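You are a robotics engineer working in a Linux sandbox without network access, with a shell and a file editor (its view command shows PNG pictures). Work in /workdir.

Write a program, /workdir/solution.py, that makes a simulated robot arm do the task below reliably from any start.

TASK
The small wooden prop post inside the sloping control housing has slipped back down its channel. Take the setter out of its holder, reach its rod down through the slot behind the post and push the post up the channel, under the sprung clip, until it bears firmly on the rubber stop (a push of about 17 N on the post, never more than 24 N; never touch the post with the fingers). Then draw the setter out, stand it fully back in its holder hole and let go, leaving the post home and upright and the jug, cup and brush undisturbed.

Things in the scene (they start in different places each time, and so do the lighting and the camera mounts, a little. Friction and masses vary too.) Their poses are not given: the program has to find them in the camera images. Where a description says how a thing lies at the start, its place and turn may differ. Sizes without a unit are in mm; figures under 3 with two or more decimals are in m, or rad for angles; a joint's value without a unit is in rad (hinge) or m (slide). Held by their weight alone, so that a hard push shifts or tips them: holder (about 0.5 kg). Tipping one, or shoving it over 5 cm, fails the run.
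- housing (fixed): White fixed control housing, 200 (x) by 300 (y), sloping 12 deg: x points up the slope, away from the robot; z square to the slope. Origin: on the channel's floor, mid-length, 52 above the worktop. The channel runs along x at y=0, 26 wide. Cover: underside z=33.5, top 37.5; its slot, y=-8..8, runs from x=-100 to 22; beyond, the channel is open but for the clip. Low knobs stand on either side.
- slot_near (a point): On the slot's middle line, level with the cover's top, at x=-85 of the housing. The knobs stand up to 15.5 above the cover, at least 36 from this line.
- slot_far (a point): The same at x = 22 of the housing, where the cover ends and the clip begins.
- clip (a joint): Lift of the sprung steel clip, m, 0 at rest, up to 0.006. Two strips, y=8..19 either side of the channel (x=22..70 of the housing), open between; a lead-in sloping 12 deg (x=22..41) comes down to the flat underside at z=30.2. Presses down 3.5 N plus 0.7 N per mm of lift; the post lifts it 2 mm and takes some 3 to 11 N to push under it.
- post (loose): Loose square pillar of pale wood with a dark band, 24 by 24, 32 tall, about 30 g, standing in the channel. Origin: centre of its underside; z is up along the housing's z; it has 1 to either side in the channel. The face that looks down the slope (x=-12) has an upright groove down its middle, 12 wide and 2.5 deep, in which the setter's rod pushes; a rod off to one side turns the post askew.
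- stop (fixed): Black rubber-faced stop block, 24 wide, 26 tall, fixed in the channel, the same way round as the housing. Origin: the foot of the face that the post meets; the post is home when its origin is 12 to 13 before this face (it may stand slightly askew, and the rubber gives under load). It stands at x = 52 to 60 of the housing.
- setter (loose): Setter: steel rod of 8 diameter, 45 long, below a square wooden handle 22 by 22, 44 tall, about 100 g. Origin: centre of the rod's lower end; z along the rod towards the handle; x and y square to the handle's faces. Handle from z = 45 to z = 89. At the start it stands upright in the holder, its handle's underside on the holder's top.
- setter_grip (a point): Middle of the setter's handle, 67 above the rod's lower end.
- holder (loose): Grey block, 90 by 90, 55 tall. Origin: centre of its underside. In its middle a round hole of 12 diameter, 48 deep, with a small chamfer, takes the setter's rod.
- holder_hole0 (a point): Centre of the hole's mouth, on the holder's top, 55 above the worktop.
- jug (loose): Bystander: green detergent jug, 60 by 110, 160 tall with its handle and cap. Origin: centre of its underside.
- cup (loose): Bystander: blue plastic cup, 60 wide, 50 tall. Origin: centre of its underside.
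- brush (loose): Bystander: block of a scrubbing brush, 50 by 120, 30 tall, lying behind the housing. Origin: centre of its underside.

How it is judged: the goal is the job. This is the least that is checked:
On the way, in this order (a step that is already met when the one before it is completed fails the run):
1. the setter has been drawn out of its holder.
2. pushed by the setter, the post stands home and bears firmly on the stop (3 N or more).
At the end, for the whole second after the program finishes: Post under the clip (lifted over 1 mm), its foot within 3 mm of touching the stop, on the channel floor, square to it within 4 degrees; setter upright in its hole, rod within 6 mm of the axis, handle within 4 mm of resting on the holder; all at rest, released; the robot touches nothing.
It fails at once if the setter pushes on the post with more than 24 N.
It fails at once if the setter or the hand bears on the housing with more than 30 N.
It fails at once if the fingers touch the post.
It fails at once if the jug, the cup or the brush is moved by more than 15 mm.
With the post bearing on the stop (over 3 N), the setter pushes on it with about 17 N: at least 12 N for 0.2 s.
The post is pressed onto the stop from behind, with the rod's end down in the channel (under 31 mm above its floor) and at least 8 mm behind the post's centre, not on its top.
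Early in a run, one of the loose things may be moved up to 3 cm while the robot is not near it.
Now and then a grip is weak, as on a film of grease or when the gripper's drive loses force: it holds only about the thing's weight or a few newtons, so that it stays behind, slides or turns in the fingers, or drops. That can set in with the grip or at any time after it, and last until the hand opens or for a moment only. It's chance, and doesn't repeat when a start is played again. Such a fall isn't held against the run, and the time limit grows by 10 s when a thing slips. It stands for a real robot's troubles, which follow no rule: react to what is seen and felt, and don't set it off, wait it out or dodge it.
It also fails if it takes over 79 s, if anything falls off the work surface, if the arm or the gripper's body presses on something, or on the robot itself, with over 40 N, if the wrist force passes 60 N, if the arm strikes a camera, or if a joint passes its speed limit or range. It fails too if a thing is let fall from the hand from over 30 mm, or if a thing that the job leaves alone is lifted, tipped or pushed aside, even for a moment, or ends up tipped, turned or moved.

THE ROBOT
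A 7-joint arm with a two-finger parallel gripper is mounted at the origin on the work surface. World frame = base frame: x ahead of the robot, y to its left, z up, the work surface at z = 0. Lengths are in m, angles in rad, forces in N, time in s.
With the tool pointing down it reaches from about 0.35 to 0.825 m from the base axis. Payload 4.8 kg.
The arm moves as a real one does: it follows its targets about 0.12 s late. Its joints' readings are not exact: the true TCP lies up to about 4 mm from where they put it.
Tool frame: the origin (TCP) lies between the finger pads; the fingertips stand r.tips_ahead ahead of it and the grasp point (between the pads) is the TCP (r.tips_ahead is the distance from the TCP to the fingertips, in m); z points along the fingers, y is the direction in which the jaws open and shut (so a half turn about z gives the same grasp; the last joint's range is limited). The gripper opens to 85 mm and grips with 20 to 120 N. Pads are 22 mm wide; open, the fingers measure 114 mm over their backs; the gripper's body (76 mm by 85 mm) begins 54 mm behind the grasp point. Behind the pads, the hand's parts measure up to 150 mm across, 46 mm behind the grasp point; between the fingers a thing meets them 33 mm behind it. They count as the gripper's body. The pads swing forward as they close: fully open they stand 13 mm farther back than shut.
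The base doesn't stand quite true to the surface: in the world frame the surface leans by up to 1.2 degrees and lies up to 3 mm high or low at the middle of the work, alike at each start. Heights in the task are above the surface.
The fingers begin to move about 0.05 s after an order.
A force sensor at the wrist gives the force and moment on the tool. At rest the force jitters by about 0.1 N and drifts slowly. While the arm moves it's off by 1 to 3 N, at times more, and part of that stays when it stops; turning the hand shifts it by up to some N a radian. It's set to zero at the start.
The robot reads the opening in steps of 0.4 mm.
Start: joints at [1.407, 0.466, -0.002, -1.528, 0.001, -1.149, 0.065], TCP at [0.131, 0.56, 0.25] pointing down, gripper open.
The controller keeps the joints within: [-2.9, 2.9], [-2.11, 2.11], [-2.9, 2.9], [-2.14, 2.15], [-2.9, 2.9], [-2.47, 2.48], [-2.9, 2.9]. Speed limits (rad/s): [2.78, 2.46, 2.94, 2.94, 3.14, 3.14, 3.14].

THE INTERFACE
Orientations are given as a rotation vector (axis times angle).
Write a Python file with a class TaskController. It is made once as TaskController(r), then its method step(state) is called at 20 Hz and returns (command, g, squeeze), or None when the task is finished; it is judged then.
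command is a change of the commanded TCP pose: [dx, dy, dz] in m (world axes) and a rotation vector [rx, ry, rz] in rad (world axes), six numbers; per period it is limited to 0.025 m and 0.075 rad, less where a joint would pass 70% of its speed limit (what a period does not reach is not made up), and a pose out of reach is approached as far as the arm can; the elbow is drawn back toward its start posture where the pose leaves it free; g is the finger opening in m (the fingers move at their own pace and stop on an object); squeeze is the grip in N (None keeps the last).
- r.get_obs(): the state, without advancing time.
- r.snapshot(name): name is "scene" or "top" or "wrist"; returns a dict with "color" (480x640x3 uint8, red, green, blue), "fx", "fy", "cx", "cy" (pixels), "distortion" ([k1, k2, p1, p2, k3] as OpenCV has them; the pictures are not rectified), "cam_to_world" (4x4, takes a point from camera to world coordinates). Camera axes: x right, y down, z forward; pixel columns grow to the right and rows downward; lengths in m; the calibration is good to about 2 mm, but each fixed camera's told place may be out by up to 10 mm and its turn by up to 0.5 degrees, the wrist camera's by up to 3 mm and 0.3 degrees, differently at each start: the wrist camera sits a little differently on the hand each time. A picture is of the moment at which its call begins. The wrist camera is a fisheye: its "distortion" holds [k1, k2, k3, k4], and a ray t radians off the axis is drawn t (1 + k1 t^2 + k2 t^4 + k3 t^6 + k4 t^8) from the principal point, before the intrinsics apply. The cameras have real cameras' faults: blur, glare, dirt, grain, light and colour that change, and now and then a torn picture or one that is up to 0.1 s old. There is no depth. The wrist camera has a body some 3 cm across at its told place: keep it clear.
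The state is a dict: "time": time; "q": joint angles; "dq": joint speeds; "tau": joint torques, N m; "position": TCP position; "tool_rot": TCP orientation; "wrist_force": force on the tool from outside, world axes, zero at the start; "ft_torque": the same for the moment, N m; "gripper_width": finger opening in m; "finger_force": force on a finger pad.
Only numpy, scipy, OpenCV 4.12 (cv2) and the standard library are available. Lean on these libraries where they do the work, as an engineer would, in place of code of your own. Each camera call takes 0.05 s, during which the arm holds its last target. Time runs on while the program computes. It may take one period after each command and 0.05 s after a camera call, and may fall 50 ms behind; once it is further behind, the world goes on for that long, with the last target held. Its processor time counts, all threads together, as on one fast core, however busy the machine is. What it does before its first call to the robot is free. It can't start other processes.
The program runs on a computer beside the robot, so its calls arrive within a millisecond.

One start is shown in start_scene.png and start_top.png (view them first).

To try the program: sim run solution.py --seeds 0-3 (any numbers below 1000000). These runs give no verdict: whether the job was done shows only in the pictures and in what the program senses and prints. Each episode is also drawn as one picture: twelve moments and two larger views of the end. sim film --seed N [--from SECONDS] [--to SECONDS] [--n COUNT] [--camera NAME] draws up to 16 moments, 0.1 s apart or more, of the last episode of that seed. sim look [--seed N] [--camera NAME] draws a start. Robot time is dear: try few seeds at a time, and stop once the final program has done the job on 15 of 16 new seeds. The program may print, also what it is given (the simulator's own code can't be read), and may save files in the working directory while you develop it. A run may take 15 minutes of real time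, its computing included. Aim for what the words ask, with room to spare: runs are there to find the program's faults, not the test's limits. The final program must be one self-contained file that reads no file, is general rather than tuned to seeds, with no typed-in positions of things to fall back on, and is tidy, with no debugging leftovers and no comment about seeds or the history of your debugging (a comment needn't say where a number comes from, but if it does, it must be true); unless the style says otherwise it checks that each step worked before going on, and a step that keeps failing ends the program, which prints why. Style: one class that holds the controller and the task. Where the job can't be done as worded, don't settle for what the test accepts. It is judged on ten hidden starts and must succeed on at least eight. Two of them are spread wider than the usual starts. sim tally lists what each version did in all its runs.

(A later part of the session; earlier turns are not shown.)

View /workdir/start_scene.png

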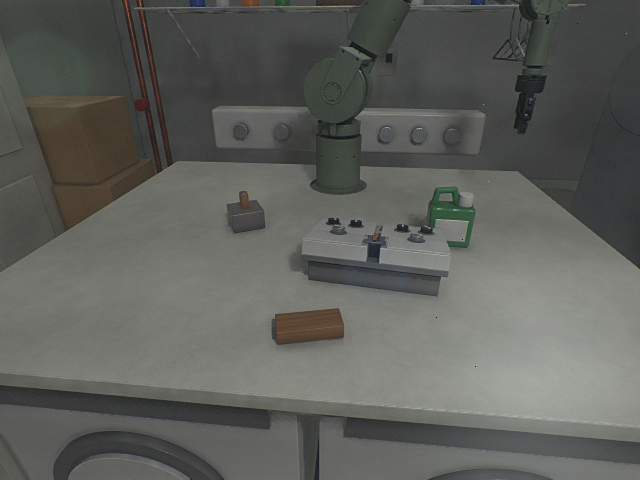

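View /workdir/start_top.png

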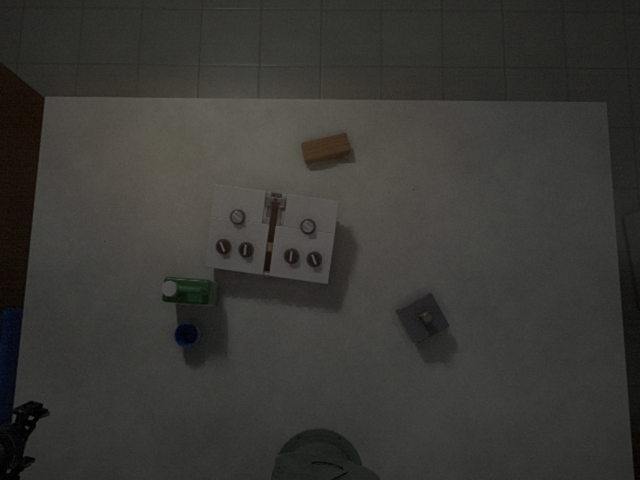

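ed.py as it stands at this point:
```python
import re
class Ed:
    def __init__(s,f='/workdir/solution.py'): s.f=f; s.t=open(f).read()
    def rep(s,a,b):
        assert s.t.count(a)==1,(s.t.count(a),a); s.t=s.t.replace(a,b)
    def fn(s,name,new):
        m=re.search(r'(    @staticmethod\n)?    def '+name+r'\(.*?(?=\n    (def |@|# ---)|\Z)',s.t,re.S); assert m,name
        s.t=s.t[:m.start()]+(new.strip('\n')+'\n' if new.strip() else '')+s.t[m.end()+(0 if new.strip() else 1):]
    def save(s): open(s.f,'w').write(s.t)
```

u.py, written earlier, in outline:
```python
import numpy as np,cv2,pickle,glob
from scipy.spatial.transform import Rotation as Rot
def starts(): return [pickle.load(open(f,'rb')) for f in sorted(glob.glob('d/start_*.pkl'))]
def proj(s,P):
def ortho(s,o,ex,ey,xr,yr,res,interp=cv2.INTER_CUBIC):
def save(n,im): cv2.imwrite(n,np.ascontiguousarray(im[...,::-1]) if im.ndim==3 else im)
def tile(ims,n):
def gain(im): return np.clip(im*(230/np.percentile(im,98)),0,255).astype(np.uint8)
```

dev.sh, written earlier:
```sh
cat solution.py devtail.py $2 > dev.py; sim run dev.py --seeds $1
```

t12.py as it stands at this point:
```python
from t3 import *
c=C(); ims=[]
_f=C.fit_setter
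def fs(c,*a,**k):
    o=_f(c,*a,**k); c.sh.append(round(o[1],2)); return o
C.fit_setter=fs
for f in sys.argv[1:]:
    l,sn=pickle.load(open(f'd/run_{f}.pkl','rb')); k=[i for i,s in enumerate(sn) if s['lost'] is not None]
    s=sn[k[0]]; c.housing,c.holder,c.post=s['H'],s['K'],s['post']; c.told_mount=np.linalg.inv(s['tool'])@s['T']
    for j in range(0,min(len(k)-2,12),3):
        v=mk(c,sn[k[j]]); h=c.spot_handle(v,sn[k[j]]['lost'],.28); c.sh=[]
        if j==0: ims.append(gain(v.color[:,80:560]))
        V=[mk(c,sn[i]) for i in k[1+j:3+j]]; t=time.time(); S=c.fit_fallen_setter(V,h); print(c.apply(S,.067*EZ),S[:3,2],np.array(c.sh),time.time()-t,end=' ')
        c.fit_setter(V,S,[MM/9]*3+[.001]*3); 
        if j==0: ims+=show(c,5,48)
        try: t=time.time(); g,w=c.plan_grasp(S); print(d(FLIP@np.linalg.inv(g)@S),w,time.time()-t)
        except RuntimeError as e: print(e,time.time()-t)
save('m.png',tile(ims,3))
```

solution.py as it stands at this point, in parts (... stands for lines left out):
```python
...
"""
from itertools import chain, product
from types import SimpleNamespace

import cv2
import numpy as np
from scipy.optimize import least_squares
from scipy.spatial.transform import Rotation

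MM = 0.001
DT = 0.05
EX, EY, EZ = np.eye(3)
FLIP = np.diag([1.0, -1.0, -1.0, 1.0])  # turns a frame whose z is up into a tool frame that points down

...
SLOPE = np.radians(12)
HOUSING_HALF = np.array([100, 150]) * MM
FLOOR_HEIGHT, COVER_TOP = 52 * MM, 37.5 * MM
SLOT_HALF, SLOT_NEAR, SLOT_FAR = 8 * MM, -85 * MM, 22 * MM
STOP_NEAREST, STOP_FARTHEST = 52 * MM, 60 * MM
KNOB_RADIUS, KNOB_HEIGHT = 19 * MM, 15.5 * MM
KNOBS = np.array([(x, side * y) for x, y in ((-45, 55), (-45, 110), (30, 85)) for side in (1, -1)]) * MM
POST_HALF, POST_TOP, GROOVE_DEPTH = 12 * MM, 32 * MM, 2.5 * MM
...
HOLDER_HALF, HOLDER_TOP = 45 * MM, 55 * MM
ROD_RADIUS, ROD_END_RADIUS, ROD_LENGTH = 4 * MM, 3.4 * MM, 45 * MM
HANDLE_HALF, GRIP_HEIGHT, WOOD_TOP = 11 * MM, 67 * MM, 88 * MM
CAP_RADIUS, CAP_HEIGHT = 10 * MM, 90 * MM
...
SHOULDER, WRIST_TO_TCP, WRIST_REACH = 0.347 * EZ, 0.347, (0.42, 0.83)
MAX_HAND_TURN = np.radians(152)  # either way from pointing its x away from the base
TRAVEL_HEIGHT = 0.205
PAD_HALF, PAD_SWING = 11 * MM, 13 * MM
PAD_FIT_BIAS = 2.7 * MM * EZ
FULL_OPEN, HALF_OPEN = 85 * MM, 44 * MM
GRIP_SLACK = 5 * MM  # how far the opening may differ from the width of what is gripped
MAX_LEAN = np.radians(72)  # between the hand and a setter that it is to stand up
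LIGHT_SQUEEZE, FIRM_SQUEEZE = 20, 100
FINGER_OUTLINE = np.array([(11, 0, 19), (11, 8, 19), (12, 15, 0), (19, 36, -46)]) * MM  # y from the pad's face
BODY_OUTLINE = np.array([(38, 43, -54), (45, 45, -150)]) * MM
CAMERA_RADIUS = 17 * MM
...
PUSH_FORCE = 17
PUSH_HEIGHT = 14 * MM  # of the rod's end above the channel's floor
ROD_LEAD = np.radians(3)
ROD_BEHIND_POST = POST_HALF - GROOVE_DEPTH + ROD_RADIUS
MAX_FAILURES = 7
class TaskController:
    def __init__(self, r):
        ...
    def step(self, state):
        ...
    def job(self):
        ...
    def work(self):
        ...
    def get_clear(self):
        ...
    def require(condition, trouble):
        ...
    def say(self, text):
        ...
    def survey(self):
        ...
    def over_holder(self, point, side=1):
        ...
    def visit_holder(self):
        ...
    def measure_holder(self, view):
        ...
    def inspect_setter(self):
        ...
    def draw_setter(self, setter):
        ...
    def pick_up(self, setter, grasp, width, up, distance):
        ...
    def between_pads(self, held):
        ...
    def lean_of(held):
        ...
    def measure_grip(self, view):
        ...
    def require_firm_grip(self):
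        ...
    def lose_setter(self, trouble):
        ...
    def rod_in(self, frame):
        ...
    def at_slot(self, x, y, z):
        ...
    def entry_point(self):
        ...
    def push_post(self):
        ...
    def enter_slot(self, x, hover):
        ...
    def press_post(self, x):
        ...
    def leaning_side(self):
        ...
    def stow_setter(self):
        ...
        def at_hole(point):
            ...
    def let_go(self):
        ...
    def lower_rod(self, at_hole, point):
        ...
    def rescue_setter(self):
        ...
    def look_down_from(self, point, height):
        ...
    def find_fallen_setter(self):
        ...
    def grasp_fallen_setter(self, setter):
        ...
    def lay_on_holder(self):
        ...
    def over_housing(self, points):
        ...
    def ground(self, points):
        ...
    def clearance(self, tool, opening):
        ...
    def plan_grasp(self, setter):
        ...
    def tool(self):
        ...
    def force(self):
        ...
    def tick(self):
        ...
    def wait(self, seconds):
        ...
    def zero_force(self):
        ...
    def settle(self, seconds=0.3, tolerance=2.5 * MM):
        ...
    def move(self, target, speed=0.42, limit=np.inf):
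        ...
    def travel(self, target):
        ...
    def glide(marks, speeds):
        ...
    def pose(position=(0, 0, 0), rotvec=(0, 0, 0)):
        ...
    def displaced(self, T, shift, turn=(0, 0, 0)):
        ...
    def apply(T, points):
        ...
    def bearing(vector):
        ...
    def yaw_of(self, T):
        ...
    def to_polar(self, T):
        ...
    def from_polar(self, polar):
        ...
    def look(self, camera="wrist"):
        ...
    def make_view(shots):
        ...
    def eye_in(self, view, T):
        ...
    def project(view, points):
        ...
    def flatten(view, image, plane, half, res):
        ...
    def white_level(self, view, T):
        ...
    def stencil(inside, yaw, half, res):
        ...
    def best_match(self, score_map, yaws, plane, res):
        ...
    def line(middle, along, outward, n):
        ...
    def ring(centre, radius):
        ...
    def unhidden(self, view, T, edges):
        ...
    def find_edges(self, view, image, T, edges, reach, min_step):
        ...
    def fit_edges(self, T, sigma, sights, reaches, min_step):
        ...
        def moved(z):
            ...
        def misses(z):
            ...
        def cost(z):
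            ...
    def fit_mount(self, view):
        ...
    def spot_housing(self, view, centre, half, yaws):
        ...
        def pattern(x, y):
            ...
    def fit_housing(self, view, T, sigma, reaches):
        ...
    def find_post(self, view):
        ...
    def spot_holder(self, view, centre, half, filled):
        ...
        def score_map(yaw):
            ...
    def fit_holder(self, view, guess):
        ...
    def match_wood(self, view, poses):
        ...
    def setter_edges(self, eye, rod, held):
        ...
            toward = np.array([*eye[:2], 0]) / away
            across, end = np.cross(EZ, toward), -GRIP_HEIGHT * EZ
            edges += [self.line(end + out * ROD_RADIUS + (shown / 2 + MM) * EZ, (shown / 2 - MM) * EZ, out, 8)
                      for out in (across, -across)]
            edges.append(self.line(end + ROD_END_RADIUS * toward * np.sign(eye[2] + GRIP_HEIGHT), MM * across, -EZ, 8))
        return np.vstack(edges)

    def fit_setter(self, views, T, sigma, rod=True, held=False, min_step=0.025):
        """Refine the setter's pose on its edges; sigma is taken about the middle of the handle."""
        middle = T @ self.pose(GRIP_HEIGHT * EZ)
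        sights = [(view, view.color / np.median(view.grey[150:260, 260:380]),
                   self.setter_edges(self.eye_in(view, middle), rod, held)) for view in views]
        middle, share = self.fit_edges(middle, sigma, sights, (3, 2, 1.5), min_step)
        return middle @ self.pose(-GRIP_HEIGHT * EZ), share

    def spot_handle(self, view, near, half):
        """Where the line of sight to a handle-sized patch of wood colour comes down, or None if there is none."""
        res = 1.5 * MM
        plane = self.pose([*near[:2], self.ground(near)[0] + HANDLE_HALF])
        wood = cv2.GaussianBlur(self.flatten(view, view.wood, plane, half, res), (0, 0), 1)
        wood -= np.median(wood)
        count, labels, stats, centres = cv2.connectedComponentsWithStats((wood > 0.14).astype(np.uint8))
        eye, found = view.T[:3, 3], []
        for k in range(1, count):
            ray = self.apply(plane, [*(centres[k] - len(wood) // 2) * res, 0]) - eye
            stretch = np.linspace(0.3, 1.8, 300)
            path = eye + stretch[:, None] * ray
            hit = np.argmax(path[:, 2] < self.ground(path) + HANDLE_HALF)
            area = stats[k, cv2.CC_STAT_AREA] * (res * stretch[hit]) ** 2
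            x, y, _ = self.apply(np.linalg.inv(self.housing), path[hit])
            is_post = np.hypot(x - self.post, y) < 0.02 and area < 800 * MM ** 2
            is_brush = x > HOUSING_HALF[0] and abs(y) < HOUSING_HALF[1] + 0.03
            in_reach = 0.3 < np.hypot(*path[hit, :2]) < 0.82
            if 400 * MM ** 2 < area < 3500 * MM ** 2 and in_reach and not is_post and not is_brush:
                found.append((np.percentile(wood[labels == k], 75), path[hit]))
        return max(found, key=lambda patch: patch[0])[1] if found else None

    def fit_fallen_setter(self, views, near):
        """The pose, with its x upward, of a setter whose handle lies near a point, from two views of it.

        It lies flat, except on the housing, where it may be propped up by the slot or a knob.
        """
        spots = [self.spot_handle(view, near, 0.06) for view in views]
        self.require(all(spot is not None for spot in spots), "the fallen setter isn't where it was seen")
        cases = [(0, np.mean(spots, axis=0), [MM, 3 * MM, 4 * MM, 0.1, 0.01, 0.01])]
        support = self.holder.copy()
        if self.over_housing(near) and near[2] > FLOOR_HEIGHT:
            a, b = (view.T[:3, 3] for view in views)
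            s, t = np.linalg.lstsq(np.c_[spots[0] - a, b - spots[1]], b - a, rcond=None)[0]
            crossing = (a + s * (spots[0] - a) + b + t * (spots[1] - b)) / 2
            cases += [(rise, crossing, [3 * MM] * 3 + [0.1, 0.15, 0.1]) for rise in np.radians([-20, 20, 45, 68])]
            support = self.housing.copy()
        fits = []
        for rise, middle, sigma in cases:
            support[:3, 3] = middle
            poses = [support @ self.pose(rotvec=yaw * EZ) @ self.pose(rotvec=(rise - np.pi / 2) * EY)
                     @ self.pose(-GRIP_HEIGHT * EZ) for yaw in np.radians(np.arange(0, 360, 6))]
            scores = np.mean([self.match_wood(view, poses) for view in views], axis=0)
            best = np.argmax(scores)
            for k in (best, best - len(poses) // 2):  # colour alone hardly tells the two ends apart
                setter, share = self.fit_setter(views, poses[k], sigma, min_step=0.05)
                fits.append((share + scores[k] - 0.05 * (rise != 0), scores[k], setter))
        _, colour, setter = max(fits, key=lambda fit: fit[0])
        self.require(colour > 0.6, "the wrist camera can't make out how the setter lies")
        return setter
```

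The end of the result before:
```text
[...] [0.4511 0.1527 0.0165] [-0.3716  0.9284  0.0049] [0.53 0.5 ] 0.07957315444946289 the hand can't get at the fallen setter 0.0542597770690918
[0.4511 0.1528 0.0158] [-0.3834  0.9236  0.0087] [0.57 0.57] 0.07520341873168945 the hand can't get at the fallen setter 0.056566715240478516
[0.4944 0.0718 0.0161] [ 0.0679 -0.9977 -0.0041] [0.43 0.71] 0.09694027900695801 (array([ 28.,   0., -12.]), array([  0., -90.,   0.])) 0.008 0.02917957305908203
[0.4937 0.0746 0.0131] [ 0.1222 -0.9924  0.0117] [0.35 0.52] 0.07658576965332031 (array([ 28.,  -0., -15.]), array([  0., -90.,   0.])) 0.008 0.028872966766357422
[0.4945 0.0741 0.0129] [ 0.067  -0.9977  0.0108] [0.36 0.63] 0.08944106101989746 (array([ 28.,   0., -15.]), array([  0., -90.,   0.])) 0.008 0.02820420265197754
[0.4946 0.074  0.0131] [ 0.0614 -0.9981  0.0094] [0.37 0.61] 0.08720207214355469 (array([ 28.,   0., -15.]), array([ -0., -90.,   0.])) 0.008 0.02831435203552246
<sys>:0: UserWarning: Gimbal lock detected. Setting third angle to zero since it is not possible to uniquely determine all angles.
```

```bash
cd /workdir; python3 - <<'E'
from ed import *
e=Ed()
e.rep("[MM, 3 * MM, 4 * MM, 0.1, 0.01, 0.01]","[0, 3 * MM, 4 * MM, 0.1, 0, 0]")
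e.rep('''            for k in (best, best - len(poses) // 2):  # colour alone hardly tells the two ends apart
                setter, share = self.fit_setter(views, poses[k], sigma, min_step=0.05)
                fits.append((share + scores[k] - 0.05 * (rise != 0), scores[k], setter))
''','''            for k in (best, best - len(poses) // 2):  # colour alone hardly tells the two ends apart
                setter, share = self.fit_setter(views, poses[k], sigma)
                rod = np.mean([self.rod_contrast(view, setter) for view in views])
                fits.append((share + scores[k] + min(2 * rod, 0.3) - 0.05 * (rise != 0), scores[k], setter))
''')
e.rep("rod=True, held=False, min_step=0.025):","rod=True, held=False):")
e.rep("sights, (3, 2, 1.5), min_step)","sights, (3, 2, 1.5), 0.025)")
e.rep('''    def spot_handle(self''','''    def rod_contrast(self, view, setter):
        """How strongly a narrow stripe shows where a lying setter's rod should be."""
        plane = setter @ self.pose(ROD_LENGTH / 2 * EZ, np.pi / 2 * EY)
        strip = self.flatten(view, view.grey, plane, (ROD_LENGTH / 3, 6 * MM), 0.5 * MM)
        return np.std(detrend(np.median(np.log(strip), axis=1)))

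    def spot_handle(self''')
e.rep("from scipy.spatial.transform","from scipy.signal import detrend\nfrom scipy.spatial.transform")
e.save()
s=open('t12.py').read().replace("c.sh.append(round(o[1],2))","c.sh.append((round(o[1],2),round(np.mean([c.rod_contrast(v,o[0]) for v in a[0]]),3)))").replace("np.array(c.sh)","np.array(c.sh).ravel()")
open('t12.py','w').write(s)
E
python3 -W ignore t12.py 70365162 70365058; sed -i 's/TMAX=78.5/TMAX=78.7/' devtail.py;  sh dev.sh 12-14 drop.py
```

```text
[0.4518 0.1519 0.016 ] [ 0.4152 -0.9097  0.002 ] [0.72  0.012 0.62  0.172] 0.09971308708190918 (array([ 28.,   0., -15.]), array([  0., -90.,   0.])) 0.008 0.030801057815551758
[0.4517 0.1517 0.016 ] [ 0.4137 -0.9104  0.002 ] [0.69  0.012 0.64  0.173] 0.08966660499572754 (array([ 28.,   0., -15.]), array([  0., -90.,   0.])) 0.008 0.03405451774597168
[0.4515 0.1516 0.016 ] [ 0.41   -0.9121  0.002 ] [0.68  0.012 0.61  0.171] 0.08267593383789062 (array([ 28.,   0., -15.]), array([  0., -90.,   0.])) 0.008 0.03563404083251953
[0.4516 0.152  0.016 ] [ 0.416  -0.9094  0.002 ] [0.74  0.013 0.65  0.167] 0.09473514556884766 (array([ 28.,   0., -15.]), array([ -0., -90.,   0.])) 0.008 0.04234504699707031
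[0.4944 0.0751 0.0155] [ 0.0682 -0.9977  0.0009] [0.48  0.002 0.61  0.094] 0.10745882987976074 (array([ 28.,   0., -12.]), array([  0., -90.,   0.])) 0.008 0.02921915054321289
[0.4935 0.0753 0.0155] [ 0.1207 -0.9927  0.0009] [0.36  0.005 0.69  0.138] 0.09845685958862305 (array([ 28.,   0., -12.]), array([  0., -90.,   0.])) 0.008 0.041115760803222656
[0.4944 0.0745 0.0155] [ 0.0653 -0.9979  0.0009] [0.45  0.002 0.58  0.093] 0.09758973121643066 (array([ 28.,   0., -12.]), array([  0., -90.,   0.])) 0.008 0.034903764724731445
[0.4942 0.0753 0.0155] [ 0.0662 -0.9978  0.0009] [0.41  0.003 0.58  0.071] 0.09749674797058105 (array([ 28.,   0., -12.]), array([ -0., -90.,   0.])) 0.008 0.03847098350524902
seed 12: ran (80.03 s, 0.23 s of it while the program computed)
  peaks (forces smoothed over 0.04 s; joint_speed as a share of its limit): {'wrist_N': 7.01, 'joint_speed': 0.4}
  printed:
    /workdir/d/run_74877888.pkl
      4.3 housing [601.7 -63.5  57.4] [ -9.  -11.8   0.2] 1.0
      6.7 holder [517.5 182.9  59.8] [82.8 -0.2  0.2] [0.85, 0.85]
      8.2 standing [ -0.7   0.4 -45. ] [-6.  0.  0.] 0.95 0.93
     13.1 held [  1.6   0.  -69.9] [ 0.  -1.3 -0. ] moved 1.22 0.95 [1.0, 1.0] 97.78
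     13.8 *** emulated slip at [-69.76 139.01  89.79] [-92.28 -31.9   72.26]
     14.4 s  trouble: the setter has slipped out of the fingers
     19.6 fallen [400.03   3.64  14.73] axis [-0.95 -0.31  0.  ] x [ 0. -0.  1.]
     19.6 grasp [68.6  0.  -3.1] [-180.  -80. -180.] [-2.78  9.68 17.78] 22.0
     36.7 fallen [515.47 185.29  70.37] axis [-0.22  0.98  0.01] x [ 0. -0.  1.]
     36.7 grasp [ 36.7  -0.  -67.1] [  0. -40.  -0.] [-49.23   6.86 -97.81] 22.0
     46.4 held [ 35.4  -0.  -67. ] [  0.  -40.7   0. ] moved 0.54 0.96 [0.9, 0.76] 98.84
     46.4 holder [513.9 181.2  59.6] [82.8 -0.3  0.2] [0.97, 0.97]
     51.9 depth 45.37 [ -0.01   0.   -46.82] [-0.86  0.47  7.57]
     56.8 standing [ -1.6   1.1 -45. ] [3.7 0.  0. ] 0.93 0.82
     62.1 held [  1.6  -0.  -69.5] [-0.  -1.3  0. ] moved 1.44 0.94 [1.0, 1.0] 19.72
     62.1 s  trouble: the grip has gone weak
     63.9 held [  1.5   0.  -69.5] [-0.  -1.2  0. ] moved 0.1 0.94 [0.93, 0.93] 19.7
     63.9 holder [512.3 180.7  60.3] [82.9 -0.2  0.2] [0.88, 0.86]
     69.7 depth 46.76 [  0.   0. -48.] [-0.43  0.62  2.75]
     71.2 standing [ -0.4   0.8 -45. ] [0.7 0.  0. ] 0.95 1.0
     75.4 held [  0.8   0.  -69.5] [-0.  -1.2 -0. ] moved 1.23 0.95 [1.0, 1.0] 97.82
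     77.2 held [  0.7   0.  -69.5] [-0. -1.  0.] moved 0.14 0.87 [0.98, 0.98] 97.86
     77.2 housing [601.8 -63.3  58.2] [ -9.  -11.8   0.2] 1.0
    dev stop
seed 13: ran (80.28 s, 0.33 s of it while the program computed)
  peaks (forces smoothed over 0.04 s; joint_speed as a share of its limit): {'wrist_N': 22.67, 'joint_speed': 0.42}
  printed:
    /workdir/dev.py:452: UserWarning: Gimbal lock detected. Setting third angle to zero since it is not possible to uniquely determine all angles.
      grasp, width = self.plan_grasp(setter)
    /workdir/d/run_74877071.pkl
      4.3 housing [581.4  84.7  56.4] [ -6.6 -11.7  -0.1] 1.0
      6.9 holder [378.4 352.3  60. ] [ 0.1  0.3 -0.1] [0.56, 0.91]
      7.9 standing [ -0.8   0.2 -45. ] [-20.   0.   0.] 0.96 0.69
     12.9 held [  2.6   0.  -68. ] [-0. -1. -0.] moved 0.79 0.95 [0.93, 0.93] 97.73
     13.6 *** emulated slip at [-149.24  178.35  110.67] [ 55.71 -70.9   74.06]
     14.1 s  trouble: the setter has slipped out of the fingers
     18.9 fallen [406.97 152.85  15.75] axis [-0.55 -0.84  0.  ] x [0. 0. 1.]
     18.9 grasp [ 67.   0. -12.] [ -0. -90.   0.] [-0.02  0.3  36.36] 22.0
     36.4 fallen [379.36 354.4   70.56] axis [-0.68  0.73  0.  ] x [0. 0. 1.]
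     36.4 grasp [ 36.7   0.  -67.1] [  0. -40.  -0.] [-49.89   1.24 -91.05] 22.0
     46.0 held [ 32.9  -0.  -69.3] [ -0.  -36.5  -0. ] moved 4.0 0.98 [0.79, 0.52] 40.93
     46.0 holder [375.  349.1  59.9] [ 0.3  0.3 -0.1] [0.88, 0.88]
     51.7 depth 46.69 [  0.   0. -48.] [-0.73  0.96  4.58]
     56.5 standing [  1.3   0.8 -45. ] [0.4 0.  0. ] 0.9 0.92
     61.8 held [  1.1   0.  -69.6] [ 0. -1.  0.] moved 1.08 0.95 [0.79, 0.79] 97.83
     63.7 held [  1.2   0.  -69.6] [ 0.  -0.9 -0. ] moved 0.07 0.87 [1.0, 1.0] 97.88
     63.7 housing [581.2  85.2  56.4] [ -6.6 -11.7  -0.2] 1.0
     73.1 s  pressed with 19.2 N, the post's front at x = 54.7 mm
     73.1 press: F max [19.23  1.51  4.07] err y -1.27 0.74 z -1.13 0.7 y -0.0
     75.4 post [-33.5, -34.5, 41.5]
     75.4 held [  1.    0.  -69.6] [ 0.  -0.8 -0. ] moved 0.23 0.86 [1.0, 1.0] 99.08
     78.7 held [  1.1   0.  -69.6] [-0.  -1.1 -0. ] moved 0.15 0.95 [0.95, 0.95] 99.06
     78.7 holder [374.9 345.6  60.4] [ 0.1  0.3 -0.1] [0.9, 0.9]
    dev stop
seed 14: ran (46.08 s, 0.28 s of it while the program computed)
  peaks (forces smoothed over 0.04 s; joint_speed as a share of its limit): {'wrist_N': 2.49, 'joint_speed': 0.3}
  printed:
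    /workdir/d/run_74878580.pkl
      4.0 housing [514.4 -89.4  57.7] [ 10.5 -11.7   0. ] 1.0
      7.0 holder [415.6 362.4  59.2] [5.8 0.3 0. ] [0.5, 0.76]
      8.7 standing [ -0.5  -0.3 -45. ] [-31.   0.   0.] 0.96 0.67
     14.6 held [  1.1  -0.  -69.7] [-0.  -1.1  0. ] moved 0.88 0.96 [0.95, 0.95] 97.69
     15.3 *** emulated slip at [ 26.63 368.33  66.42] [ 34.5  -91.41  69.48]
     15.9 s  trouble: the setter has slipped out of the fingers
     19.9 fallen [483.47  64.92  14.28] axis [ 0.96  0.29 -0.01] x [0.01 0.   1.  ]
     19.9 s  trouble: the hand can't get at the fallen setter
     24.5 fallen [483.98  64.46  14.3 ] axis [ 0.96  0.28 -0.01] x [0.01 0.   1.  ]
     24.5 s  trouble: the hand can't get at the fallen setter
     29.3 fallen [483.94  65.03  14.29] axis [ 0.96  0.28 -0.01] x [0.01 0.   1.  ]
     29.3 s  trouble: the hand can't get at the fallen setter
     33.9 fallen [483.88  64.62  14.29] axis [ 0.96  0.28 -0.01] x [0.01 0.   1.  ]
     33.9 s  trouble: the hand can't get at the fallen setter
     38.6 fallen [483.76  65.02  14.29] axis [ 0.96  0.28 -0.01] x [0.01 0.   1.  ]
     38.6 s  trouble: the hand can't get at the fallen setter
     43.3 fallen [483.6   64.29  14.3 ] axis [ 0.95  0.3  -0.01] x [0.01 0.   1.  ]
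     43.3 s  trouble: the hand can't get at the fallen setter
     44.8 s  giving up after 7 failed steps
seed 12 drawn, picture: /workdir/pics/film_34_12.png
seed 13 drawn, picture: /workdir/pics/film_34_13.png
seed 14 drawn, picture: /workdir/pics/film_34_14.png
3 run
```

```bash
cd /workdir; python3 -W ignore -c "
from u import *
for f,a,b in (('74877888',58.5,62.3),('74877071',41.5,46)):
    l,sn=pickle.load(open(f'd/run_{f}.pkl','rb'))
    print([(round(x['time'],2),round(x['finger_force'],1),round(x['gripper_width']*1e3,1)) for x in l if a<x['time']<b and x['gripper_width']<.034][:45])
g=lambda k:np.array([s[k] for s in l])
plot('m2.png',g('time'),[('pos',g('position')),('q',g('q')),('err',np.clip((g('position')-g('goal')[:,:3,3])*1e3,-10,10)),('F',g('wrist_force')),('ff,w',np.c_[g('finger_force'),g('gripper_width')*1e3])],W=1900)
"; python3 -W ignore t12.py 74878580
```

View /workdir/m2.png

View /workdir/m.png

```text
[(58.53, 0.0, 34.0), (58.58, 0.0, 34.0), (58.63, 0.0, 34.0), (58.68, 0.0, 34.0), (58.73, 0.0, 34.0), (58.78, 0.0, 34.0), (58.83, 0.0, 34.0), (58.88, 0.0, 34.0), (58.93, 0.0, 34.0), (58.98, 0.0, 34.0), (59.03, 0.0, 34.0), (59.08, 0.0, 34.0), (59.13, 0.0, 28.0), (59.18, 22.8, 21.9), (59.23, 22.5, 21.9), (59.28, 22.5, 21.9), (59.33, 97.7, 20.9), (59.38, 97.7, 20.9), (59.43, 29.3, 21.6), (59.48, 21.1, 21.6), (59.53, 20.0, 21.9), (59.58, 19.9, 21.9), (59.63, 19.8, 21.9), (59.68, 19.8, 21.9), (59.73, 19.8, 21.9), (59.78, 19.8, 21.9), (59.83, 19.8, 21.9), (59.88, 19.8, 21.9), (59.93, 19.8, 21.9), (59.98, 19.8, 21.9), (60.03, 19.8, 21.9), (60.08, 19.8, 21.9), (60.13, 19.8, 21.9), (60.18, 19.8, 21.9), (60.23, 19.6, 21.9), (60.28, 19.7, 21.9), (60.33, 19.7, 21.9), (60.38, 19.7, 21.9), (60.43, 19.7, 21.9), (60.48, 19.7, 21.9), (60.53, 19.7, 21.9), (60.58, 19.7, 21.9), (60.63, 19.7, 21.9), (60.68, 19.7, 21.9), (60.73, 19.7, 21.9)]
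[(41.51, 40.9, 20.9), (41.56, 40.9, 20.9), (41.61, 40.9, 20.9), (41.66, 40.9, 20.9), (41.71, 40.9, 20.9), (41.76, 40.9, 20.9), (41.81, 40.9, 20.9), (41.86, 40.9, 20.9), (41.91, 40.9, 20.9), (41.96, 40.9, 20.9), (42.01, 40.9, 20.9), (42.06, 40.9, 20.9), (42.11, 40.9, 20.9), (42.16, 40.9, 20.9), (42.21, 40.9, 20.9), (42.26, 40.9, 20.9), (42.31, 40.9, 20.9), (42.36, 40.9, 20.9), (42.41, 40.9, 20.9), (42.46, 40.9, 20.9), (42.51, 40.9, 20.9), (42.56, 40.9, 20.9), (42.61, 40.9, 20.9), (42.66, 40.9, 20.9), (42.71, 40.9, 20.9), (42.76, 40.9, 20.9), (42.81, 40.9, 20.9), (42.86, 40.9, 20.9), (42.91, 40.9, 20.9), (42.96, 40.9, 20.9), (43.01, 40.9, 20.9), (43.06, 40.9, 20.9), (43.11, 40.9, 20.9), (43.16, 40.9, 20.9), (43.21, 40.9, 20.9), (43.26, 40.9, 20.9), (43.31, 40.9, 20.9), (43.36, 40.9, 20.9), (43.41, 40.9, 20.9), (43.46, 40.9, 20.9), (43.51, 40.9, 20.9), (43.56, 40.9, 20.9), (43.61, 40.9, 20.9), (43.66, 40.9, 20.9), (43.71, 40.9, 20.9)]
[0.4835 0.0649 0.0143] [ 0.9578  0.2875 -0.0059] [0.64  0.01  0.65  0.239] 0.10223388671875 the hand can't get at the fallen setter 0.0563356876373291
[0.484  0.0645 0.0143] [ 0.9613  0.2755 -0.0059] [0.61  0.227 0.53  0.015] 0.0727853775024414 the hand can't get at the fallen setter 0.05389571189880371
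[0.4839 0.065  0.0143] [ 0.9594  0.282  -0.0059] [0.64  0.228 0.57  0.017] 0.0774385929107666 the hand can't get at the fallen setter 0.05670905113220215
[0.4839 0.0646 0.0143] [ 0.9607  0.2777 -0.0059] [0.7   0.007 0.71  0.225] 0.0787971019744873 the hand can't get at the fallen setter 0.05875730514526367
```

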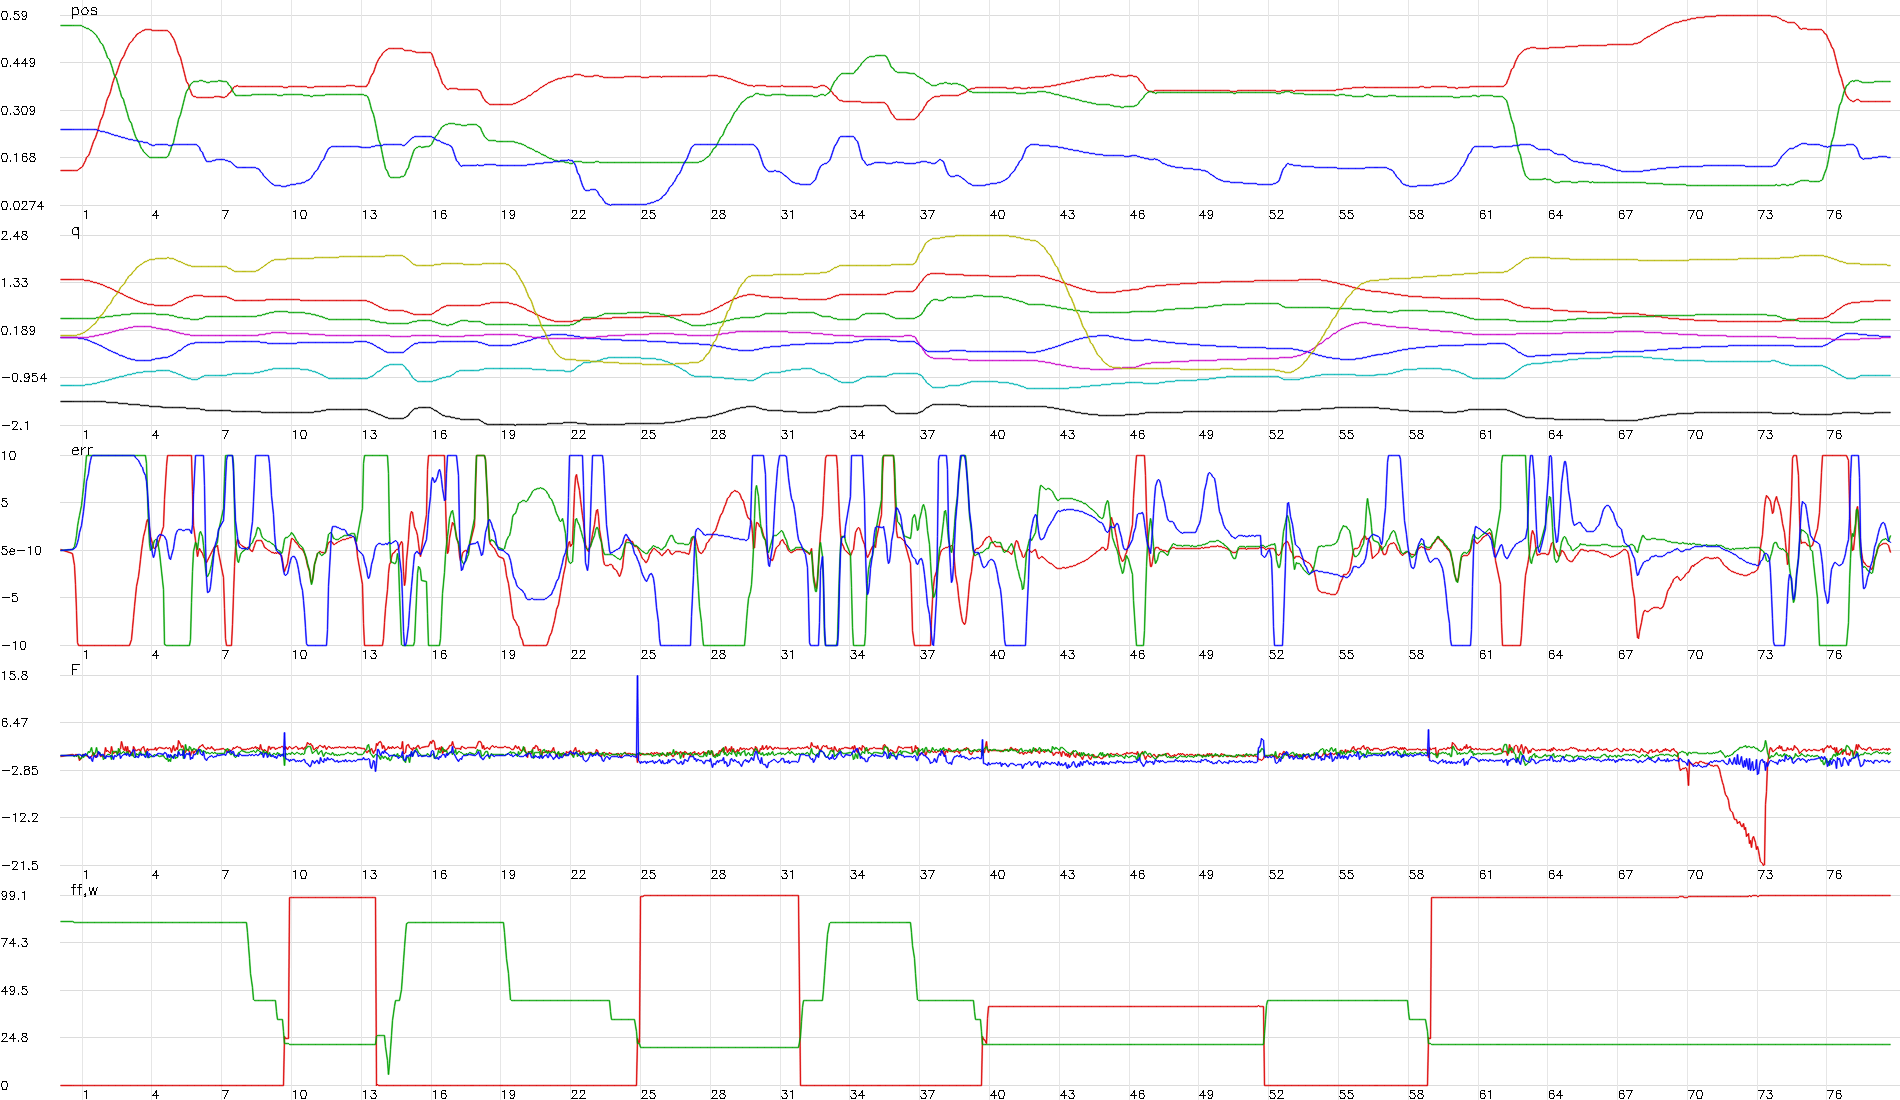

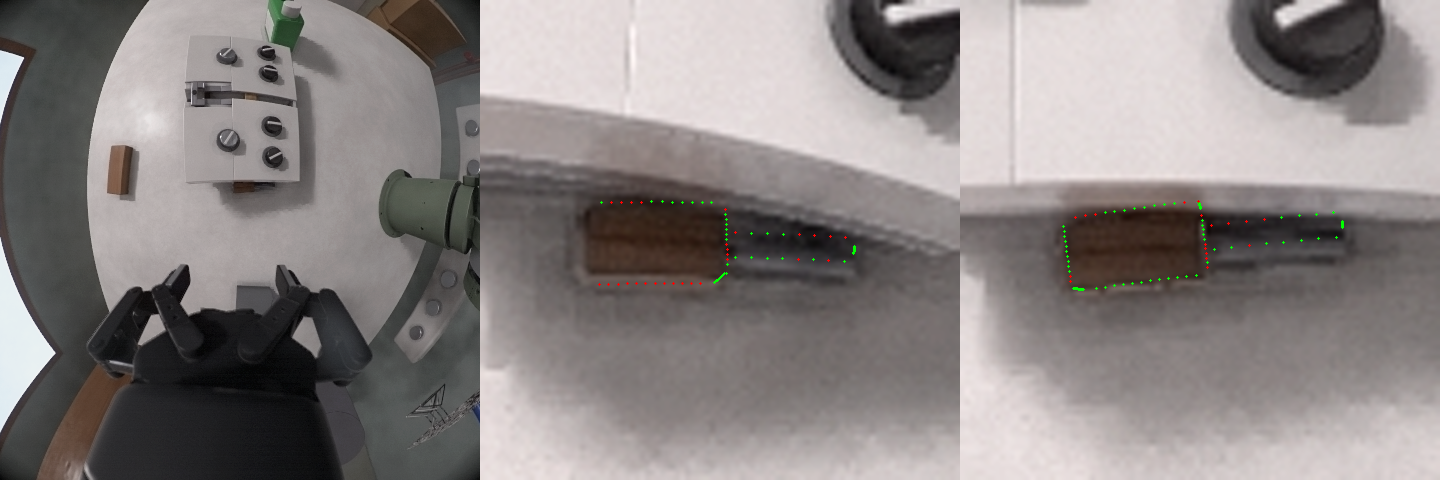

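```bash
cd /workdir; python3 -W ignore -c "
from u import *
l,sn=pickle.load(open(f'd/run_74877071.pkl','rb'))
H=l[-1]['H']
for x in l:
    if 71.0<x['time']<73.6: print(round(x['time'],2),((x['goal'][:3,3]-H[:3,3])@H[:3,:3]*1e3).round(2),((x['position']-H[:3,3])@H[:3,:3]*1e3).round(2),((x['wrist_force']-x['tare'])@H[:3,:3]).round(1),(x['dq']*100).round(1),x['tau'][[1,3,5]].round(1))
"
```

```text
71.01 [22.88  0.09 83.54] [22.06  0.5  84.07] [-3.1 -0.1  0.2] [-2.  -0.   2.2  0.9 -1.9 -0.6  1.1] [-46.5  47.6  -3.7]
71.06 [23.18  0.09 83.54] [22.37  0.46 84.08] [-3.1 -0.   0.1] [-2.1  0.1  2.1  0.9 -1.9 -0.8  1.2] [-46.9  47.6  -3.7]
71.11 [23.48  0.09 83.54] [22.64  0.51 84.07] [-3.2  0.1  0.4] [-2.   0.   2.   0.9 -2.  -0.7  1.1] [-47.3  47.6  -3.7]
71.16 [23.78  0.09 83.54] [23.    0.5  84.08] [-3.1  0.   0.6] [-1.9 -0.   2.1  0.9 -1.9 -0.6  1.2] [-47.7  47.6  -3.7]
71.21 [24.08  0.09 83.54] [23.23  0.51 84.05] [-3.2  0.2  0.4] [-2.  -0.   2.1  0.9 -1.9 -0.7  1.1] [-48.   47.6  -3.7]
71.26 [24.38  0.09 83.54] [23.58  0.53 84.05] [-3.2  0.2  0.4] [-2.   0.   2.   1.  -1.9 -0.7  1.1] [-48.3  47.6  -3.7]
71.31 [24.68  0.09 83.54] [23.91  0.49 84.07] [-3.2  0.1  0.4] [-2.   0.1  2.   0.9 -1.9 -0.7  1.1] [-48.6  47.6  -3.7]
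71.36 [24.98  0.09 83.54] [24.15  0.48 84.06] [-4.   0.2  0.5] [-1.9 -0.   2.   0.9 -1.8 -1.1  1.1] [-48.8  47.7  -3.6]
71.41 [25.28  0.09 83.54] [24.32  0.44 84.03] [-4.9  0.3  0.6] [-1.9  0.   1.9  0.7 -1.7 -1.2  1. ] [-49.   48.4  -3. ]
71.46 [25.58  0.09 83.54] [24.42  0.39 83.98] [-5.6 -0.2  1. ] [-1.9  0.1  2.   0.6 -1.7 -1.1  1. ] [-49.1  49.1  -2.7]
71.51 [25.88  0.09 83.54] [24.56  0.34 83.96] [-6.3 -0.3  1.2] [-1.8 -0.   1.8  0.6 -1.7 -1.2  1.1] [-48.9  49.8  -2.5]
71.56 [26.18  0.09 83.54] [24.7   0.24 83.94] [-6.8 -0.7  1.2] [-1.9 -0.   1.8  0.7 -1.7 -1.2  1. ] [-48.6  50.4  -2.2]
71.61 [26.46  0.09 83.54] [24.87  0.16 83.93] [-7.8 -1.   1.2] [-1.8  0.   1.7  0.8 -1.5 -1.2  1. ] [-48.3  51.   -1.9]
71.66 [26.71  0.09 83.54] [24.95  0.1  83.86] [-8.6 -1.5  1.1] [-1.9 -0.   1.8  0.7 -1.5 -1.2  1. ] [-48.1  51.6  -1.6]
71.71 [26.94  0.09 83.54] [25.07  0.03 83.83] [-9.2 -1.2  1. ] [-1.8  0.   1.8  0.6 -1.6 -1.2  0.9] [-48.   52.1  -1.3]
71.76 [27.16  0.09 83.54] [25.17 -0.01 83.81] [-9.7 -1.5  1.3] [-1.8  0.   1.8  0.6 -1.4 -1.2  1. ] [-48.   52.5  -0.9]
71.81 [27.34  0.09 83.54] [25.3  -0.1  83.77] [-10.9  -1.4   2.4] [-1.6 -0.1  1.7  0.5 -1.4 -1.   0.9] [-48.2  53.   -0.6]
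71.86 [27.5   0.09 83.54] [25.4  -0.07 83.74] [-11.7  -1.4   2. ] [-1.5 -0.   1.8  0.4 -1.3 -0.9  1. ] [-48.4  53.5  -0.4]
71.91 [27.66  0.09 83.54] [25.42 -0.12 83.68] [-11.9  -1.2   1.9] [-1.5  0.1  1.7  0.3 -1.3 -0.7  0.9] [-48.9  53.7  -0.2]
71.96 [27.8   0.09 83.54] [25.5  -0.05 83.63] [-12.2  -1.2   1.6] [-1.3  0.1  1.6  0.2 -1.3 -0.7  1. ] [-49.5  54.   -0. ]
72.01 [27.91  0.09 83.54] [25.51 -0.11 83.56] [-13.3  -0.9   3.2] [-1.3  0.1  1.5  0.2 -1.3 -0.8  1. ] [-50.2  54.4   0.1]
72.06 [28.01  0.09 83.54] [25.58 -0.07 83.51] [-13.6  -0.8   2. ] [-1.3 -0.1  1.5  0.2 -1.4 -0.5  0.9] [-50.9  54.6   0.2]
72.11 [28.12  0.09 83.54] [25.59 -0.02 83.43] [-13.5  -0.6   1.9] [-1.2  0.1  1.5  0.1 -1.3 -0.3  0.9] [-51.8  54.7   0.4]
72.16 [28.21  0.09 83.54] [25.66  0.01 83.38] [-14.1  -0.7   3.9] [-1.2  0.   1.4  0.1 -1.4 -0.4  0.9] [-52.7  54.9   0.5]
72.21 [28.29  0.09 83.54] [25.7  -0.04 83.31] [-14.1  -0.5   2.2] [-1.1 -0.   1.4  0.  -1.2 -0.3  0.9] [-53.6  55.1   0.5]
72.26 [28.38  0.09 83.54] [25.71 -0.05 83.23] [-14.   -0.2   1.9] [-1.1  0.1  1.4  0.1 -1.3 -0.1  0.9] [-54.6  55.1   0.5]
72.31 [28.45  0.09 83.54] [25.68 -0.01 83.15] [-14.6  -0.3   3.8] [-1.   0.   1.4  0.1 -1.2 -0.3  0.8] [-55.5  55.2   0.7]
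72.36 [28.52  0.09 83.54] [25.74 -0.01 83.09] [-14.9  -0.3   2.2] [-1.  -0.1  1.3 -0.  -1.2 -0.3  1. ] [-56.4  55.2   0.7]
72.41 [28.59  0.09 83.54] [25.76 -0.05 83.02] [-14.5  -0.1   1.5] [-1.   0.2  1.3 -0.1 -1.2 -0.2  0.9] [-57.5  55.1   0.8]
72.46 [28.64  0.09 83.54] [25.75  0.02 82.96] [-15.4  -0.2   3. ] [-0.9 -0.   1.2  0.  -1.  -0.3  0.9] [-58.4  55.1   0.8]
72.51 [28.69  0.09 83.54] [25.78 -0.02 82.88] [-15.3   0.    1.9] [-1.   0.1  1.2 -0.1 -1.1  0.   0.8] [-59.4  54.9   0.8]
72.56 [28.7   0.09 83.54] [25.82 -0.   82.83] [-16.6  -0.5   3.8] [-0.9 -0.   1.2 -0.  -1.1 -0.1  0.9] [-60.5  54.6   0.8]
72.61 [28.71  0.09 83.54] [25.89 -0.   82.78] [-16.5  -0.3   1.5] [-0.9 -0.1  1.1 -0.1 -1.  -0.1  0.9] [-61.7  54.3   0.8]
72.66 [28.68  0.09 83.54] [25.91  0.07 82.71] [-18.   -0.4   3.9] [-0.8 -0.   1.  -0.  -1.  -0.1  0.9] [-63.   53.8   0.8]
72.71 [28.66  0.09 83.54] [25.94  0.07 82.64] [-17.8  -0.6   1.6] [-0.8  0.1  1.  -0.1 -1.   0.   0.8] [-64.4  53.1   0.9]
72.76 [28.6   0.09 83.54] [26.    0.09 82.61] [-19.   -0.8   2.7] [-0.6 -0.1  0.9  0.  -1.  -0.   0.9] [-66.   52.2   1. ]
72.81 [28.6   0.09 83.54] [25.93  0.08 82.56] [-17.1  -0.5   3.3] [-0.6 -0.1  0.9  0.  -1.3 -0.8  0.9] [-67.6  51.2   1.9]
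72.86 [28.59  0.09 83.54] [25.95  0.08 82.5 ] [-17.3  -0.3   1.4] [-0.6  0.2  0.9  0.  -1.1 -0.1  0.9] [-69.3  50.1   1.8]
72.91 [28.55  0.09 83.54] [26.04  0.13 82.5 ] [-18.2  -0.9   2. ] [-0.6  0.   0.9 -0.  -0.9 -0.1  0.9] [-70.7  49.2   2. ]
72.96 [28.49  0.09 83.54] [26.06  0.16 82.43] [-19.2  -1.1   4.1] [-0.6  0.   0.8 -0.  -1.  -0.   0.8] [-72.   48.4   2.1]
73.01 [28.42  0.09 83.54] [26.07  0.16 82.4 ] [-19.2  -0.8   1.1] [-0.6  0.2  0.9 -0.  -0.9 -0.1  0.8] [-73.6  47.3   2.2]
73.06 [28.12  0.1  83.54] [26.07  0.19 82.32] [-19.8  -1.3   1.4] [-0.6 -0.   0.9 -0.  -0.8 -0.1  0.9] [-75.4  46.    2.4]
73.11 [27.3   0.1  83.54] [26.08  0.23 82.27] [-20.6  -1.6   3.1] [-0.5 -0.   0.7 -0.  -1.  -0.1  0.8] [-77.6  44.2   2.6]
73.16 [26.12  0.1  83.54] [26.14  0.22 82.27] [-21.4  -1.9   4.3] [-0.2 -0.   0.5 -0.  -0.9 -0.   1. ] [-82.2  40.1   3.3]
73.21 [24.72  0.1  83.54] [26.14  0.22 82.27] [-21.8  -1.8   4.5] [-0.   0.1  0.1  0.1 -0.7 -0.1  1.3] [-90.3  32.1   4.6]
73.26 [23.25  0.1  83.54] [26.15  0.25 82.26] [-22.2  -1.3   4.1] [ 0.1  0.  -0.  -0.  -0.3  0.   1.6] [-101.    20.6    6.5]
73.31 [21.86  0.1  83.54] [26.19  0.24 82.27] [-22.1  -1.    4.3] [ 0.  -0.  -0.  -0.5 -0.3  0.3  1.9] [-113.1    7.9    9.1]
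73.36 [20.68  0.1  83.54] [25.81  0.03 82.14] [-11.1   1.5   0.2] [-0.  -0.6 -0.  -2.8 -1.   0.7  1.8] [-122.1    2.1   12. ]
73.41 [19.86  0.1  83.54] [25.54 -0.28 81.98] [-8.2  1.2  1.3] [ 0.1 -1.5  0.  -5.  -1.3  6.4  2.1] [-122.7   -0.4    9.9]
73.46 [19.56  0.09 83.54] [25.13 -0.43 81.9 ] [-3.1  0.2 -0.7] [ 1.1 -2.4 -0.  -6.  -1.2  6.8  1.9] [-118.2    0.6    8. ]
73.51 [19.54  0.09 84.07] [24.65 -0.38 81.94] [-0.2 -0.7 -0.3] [ 1.9 -3.1 -0.  -6.2 -1.2  7.   1.6] [-118.    -2.4    7. ]
73.56 [19.48  0.1  85.59] [24.03 -0.01 82.17] [ 0.4 -0.4 -0.3] [ 2.6 -3.8  0.  -6.9 -0.5  4.8  1.2] [-116.9   -2.1    6.3]
```

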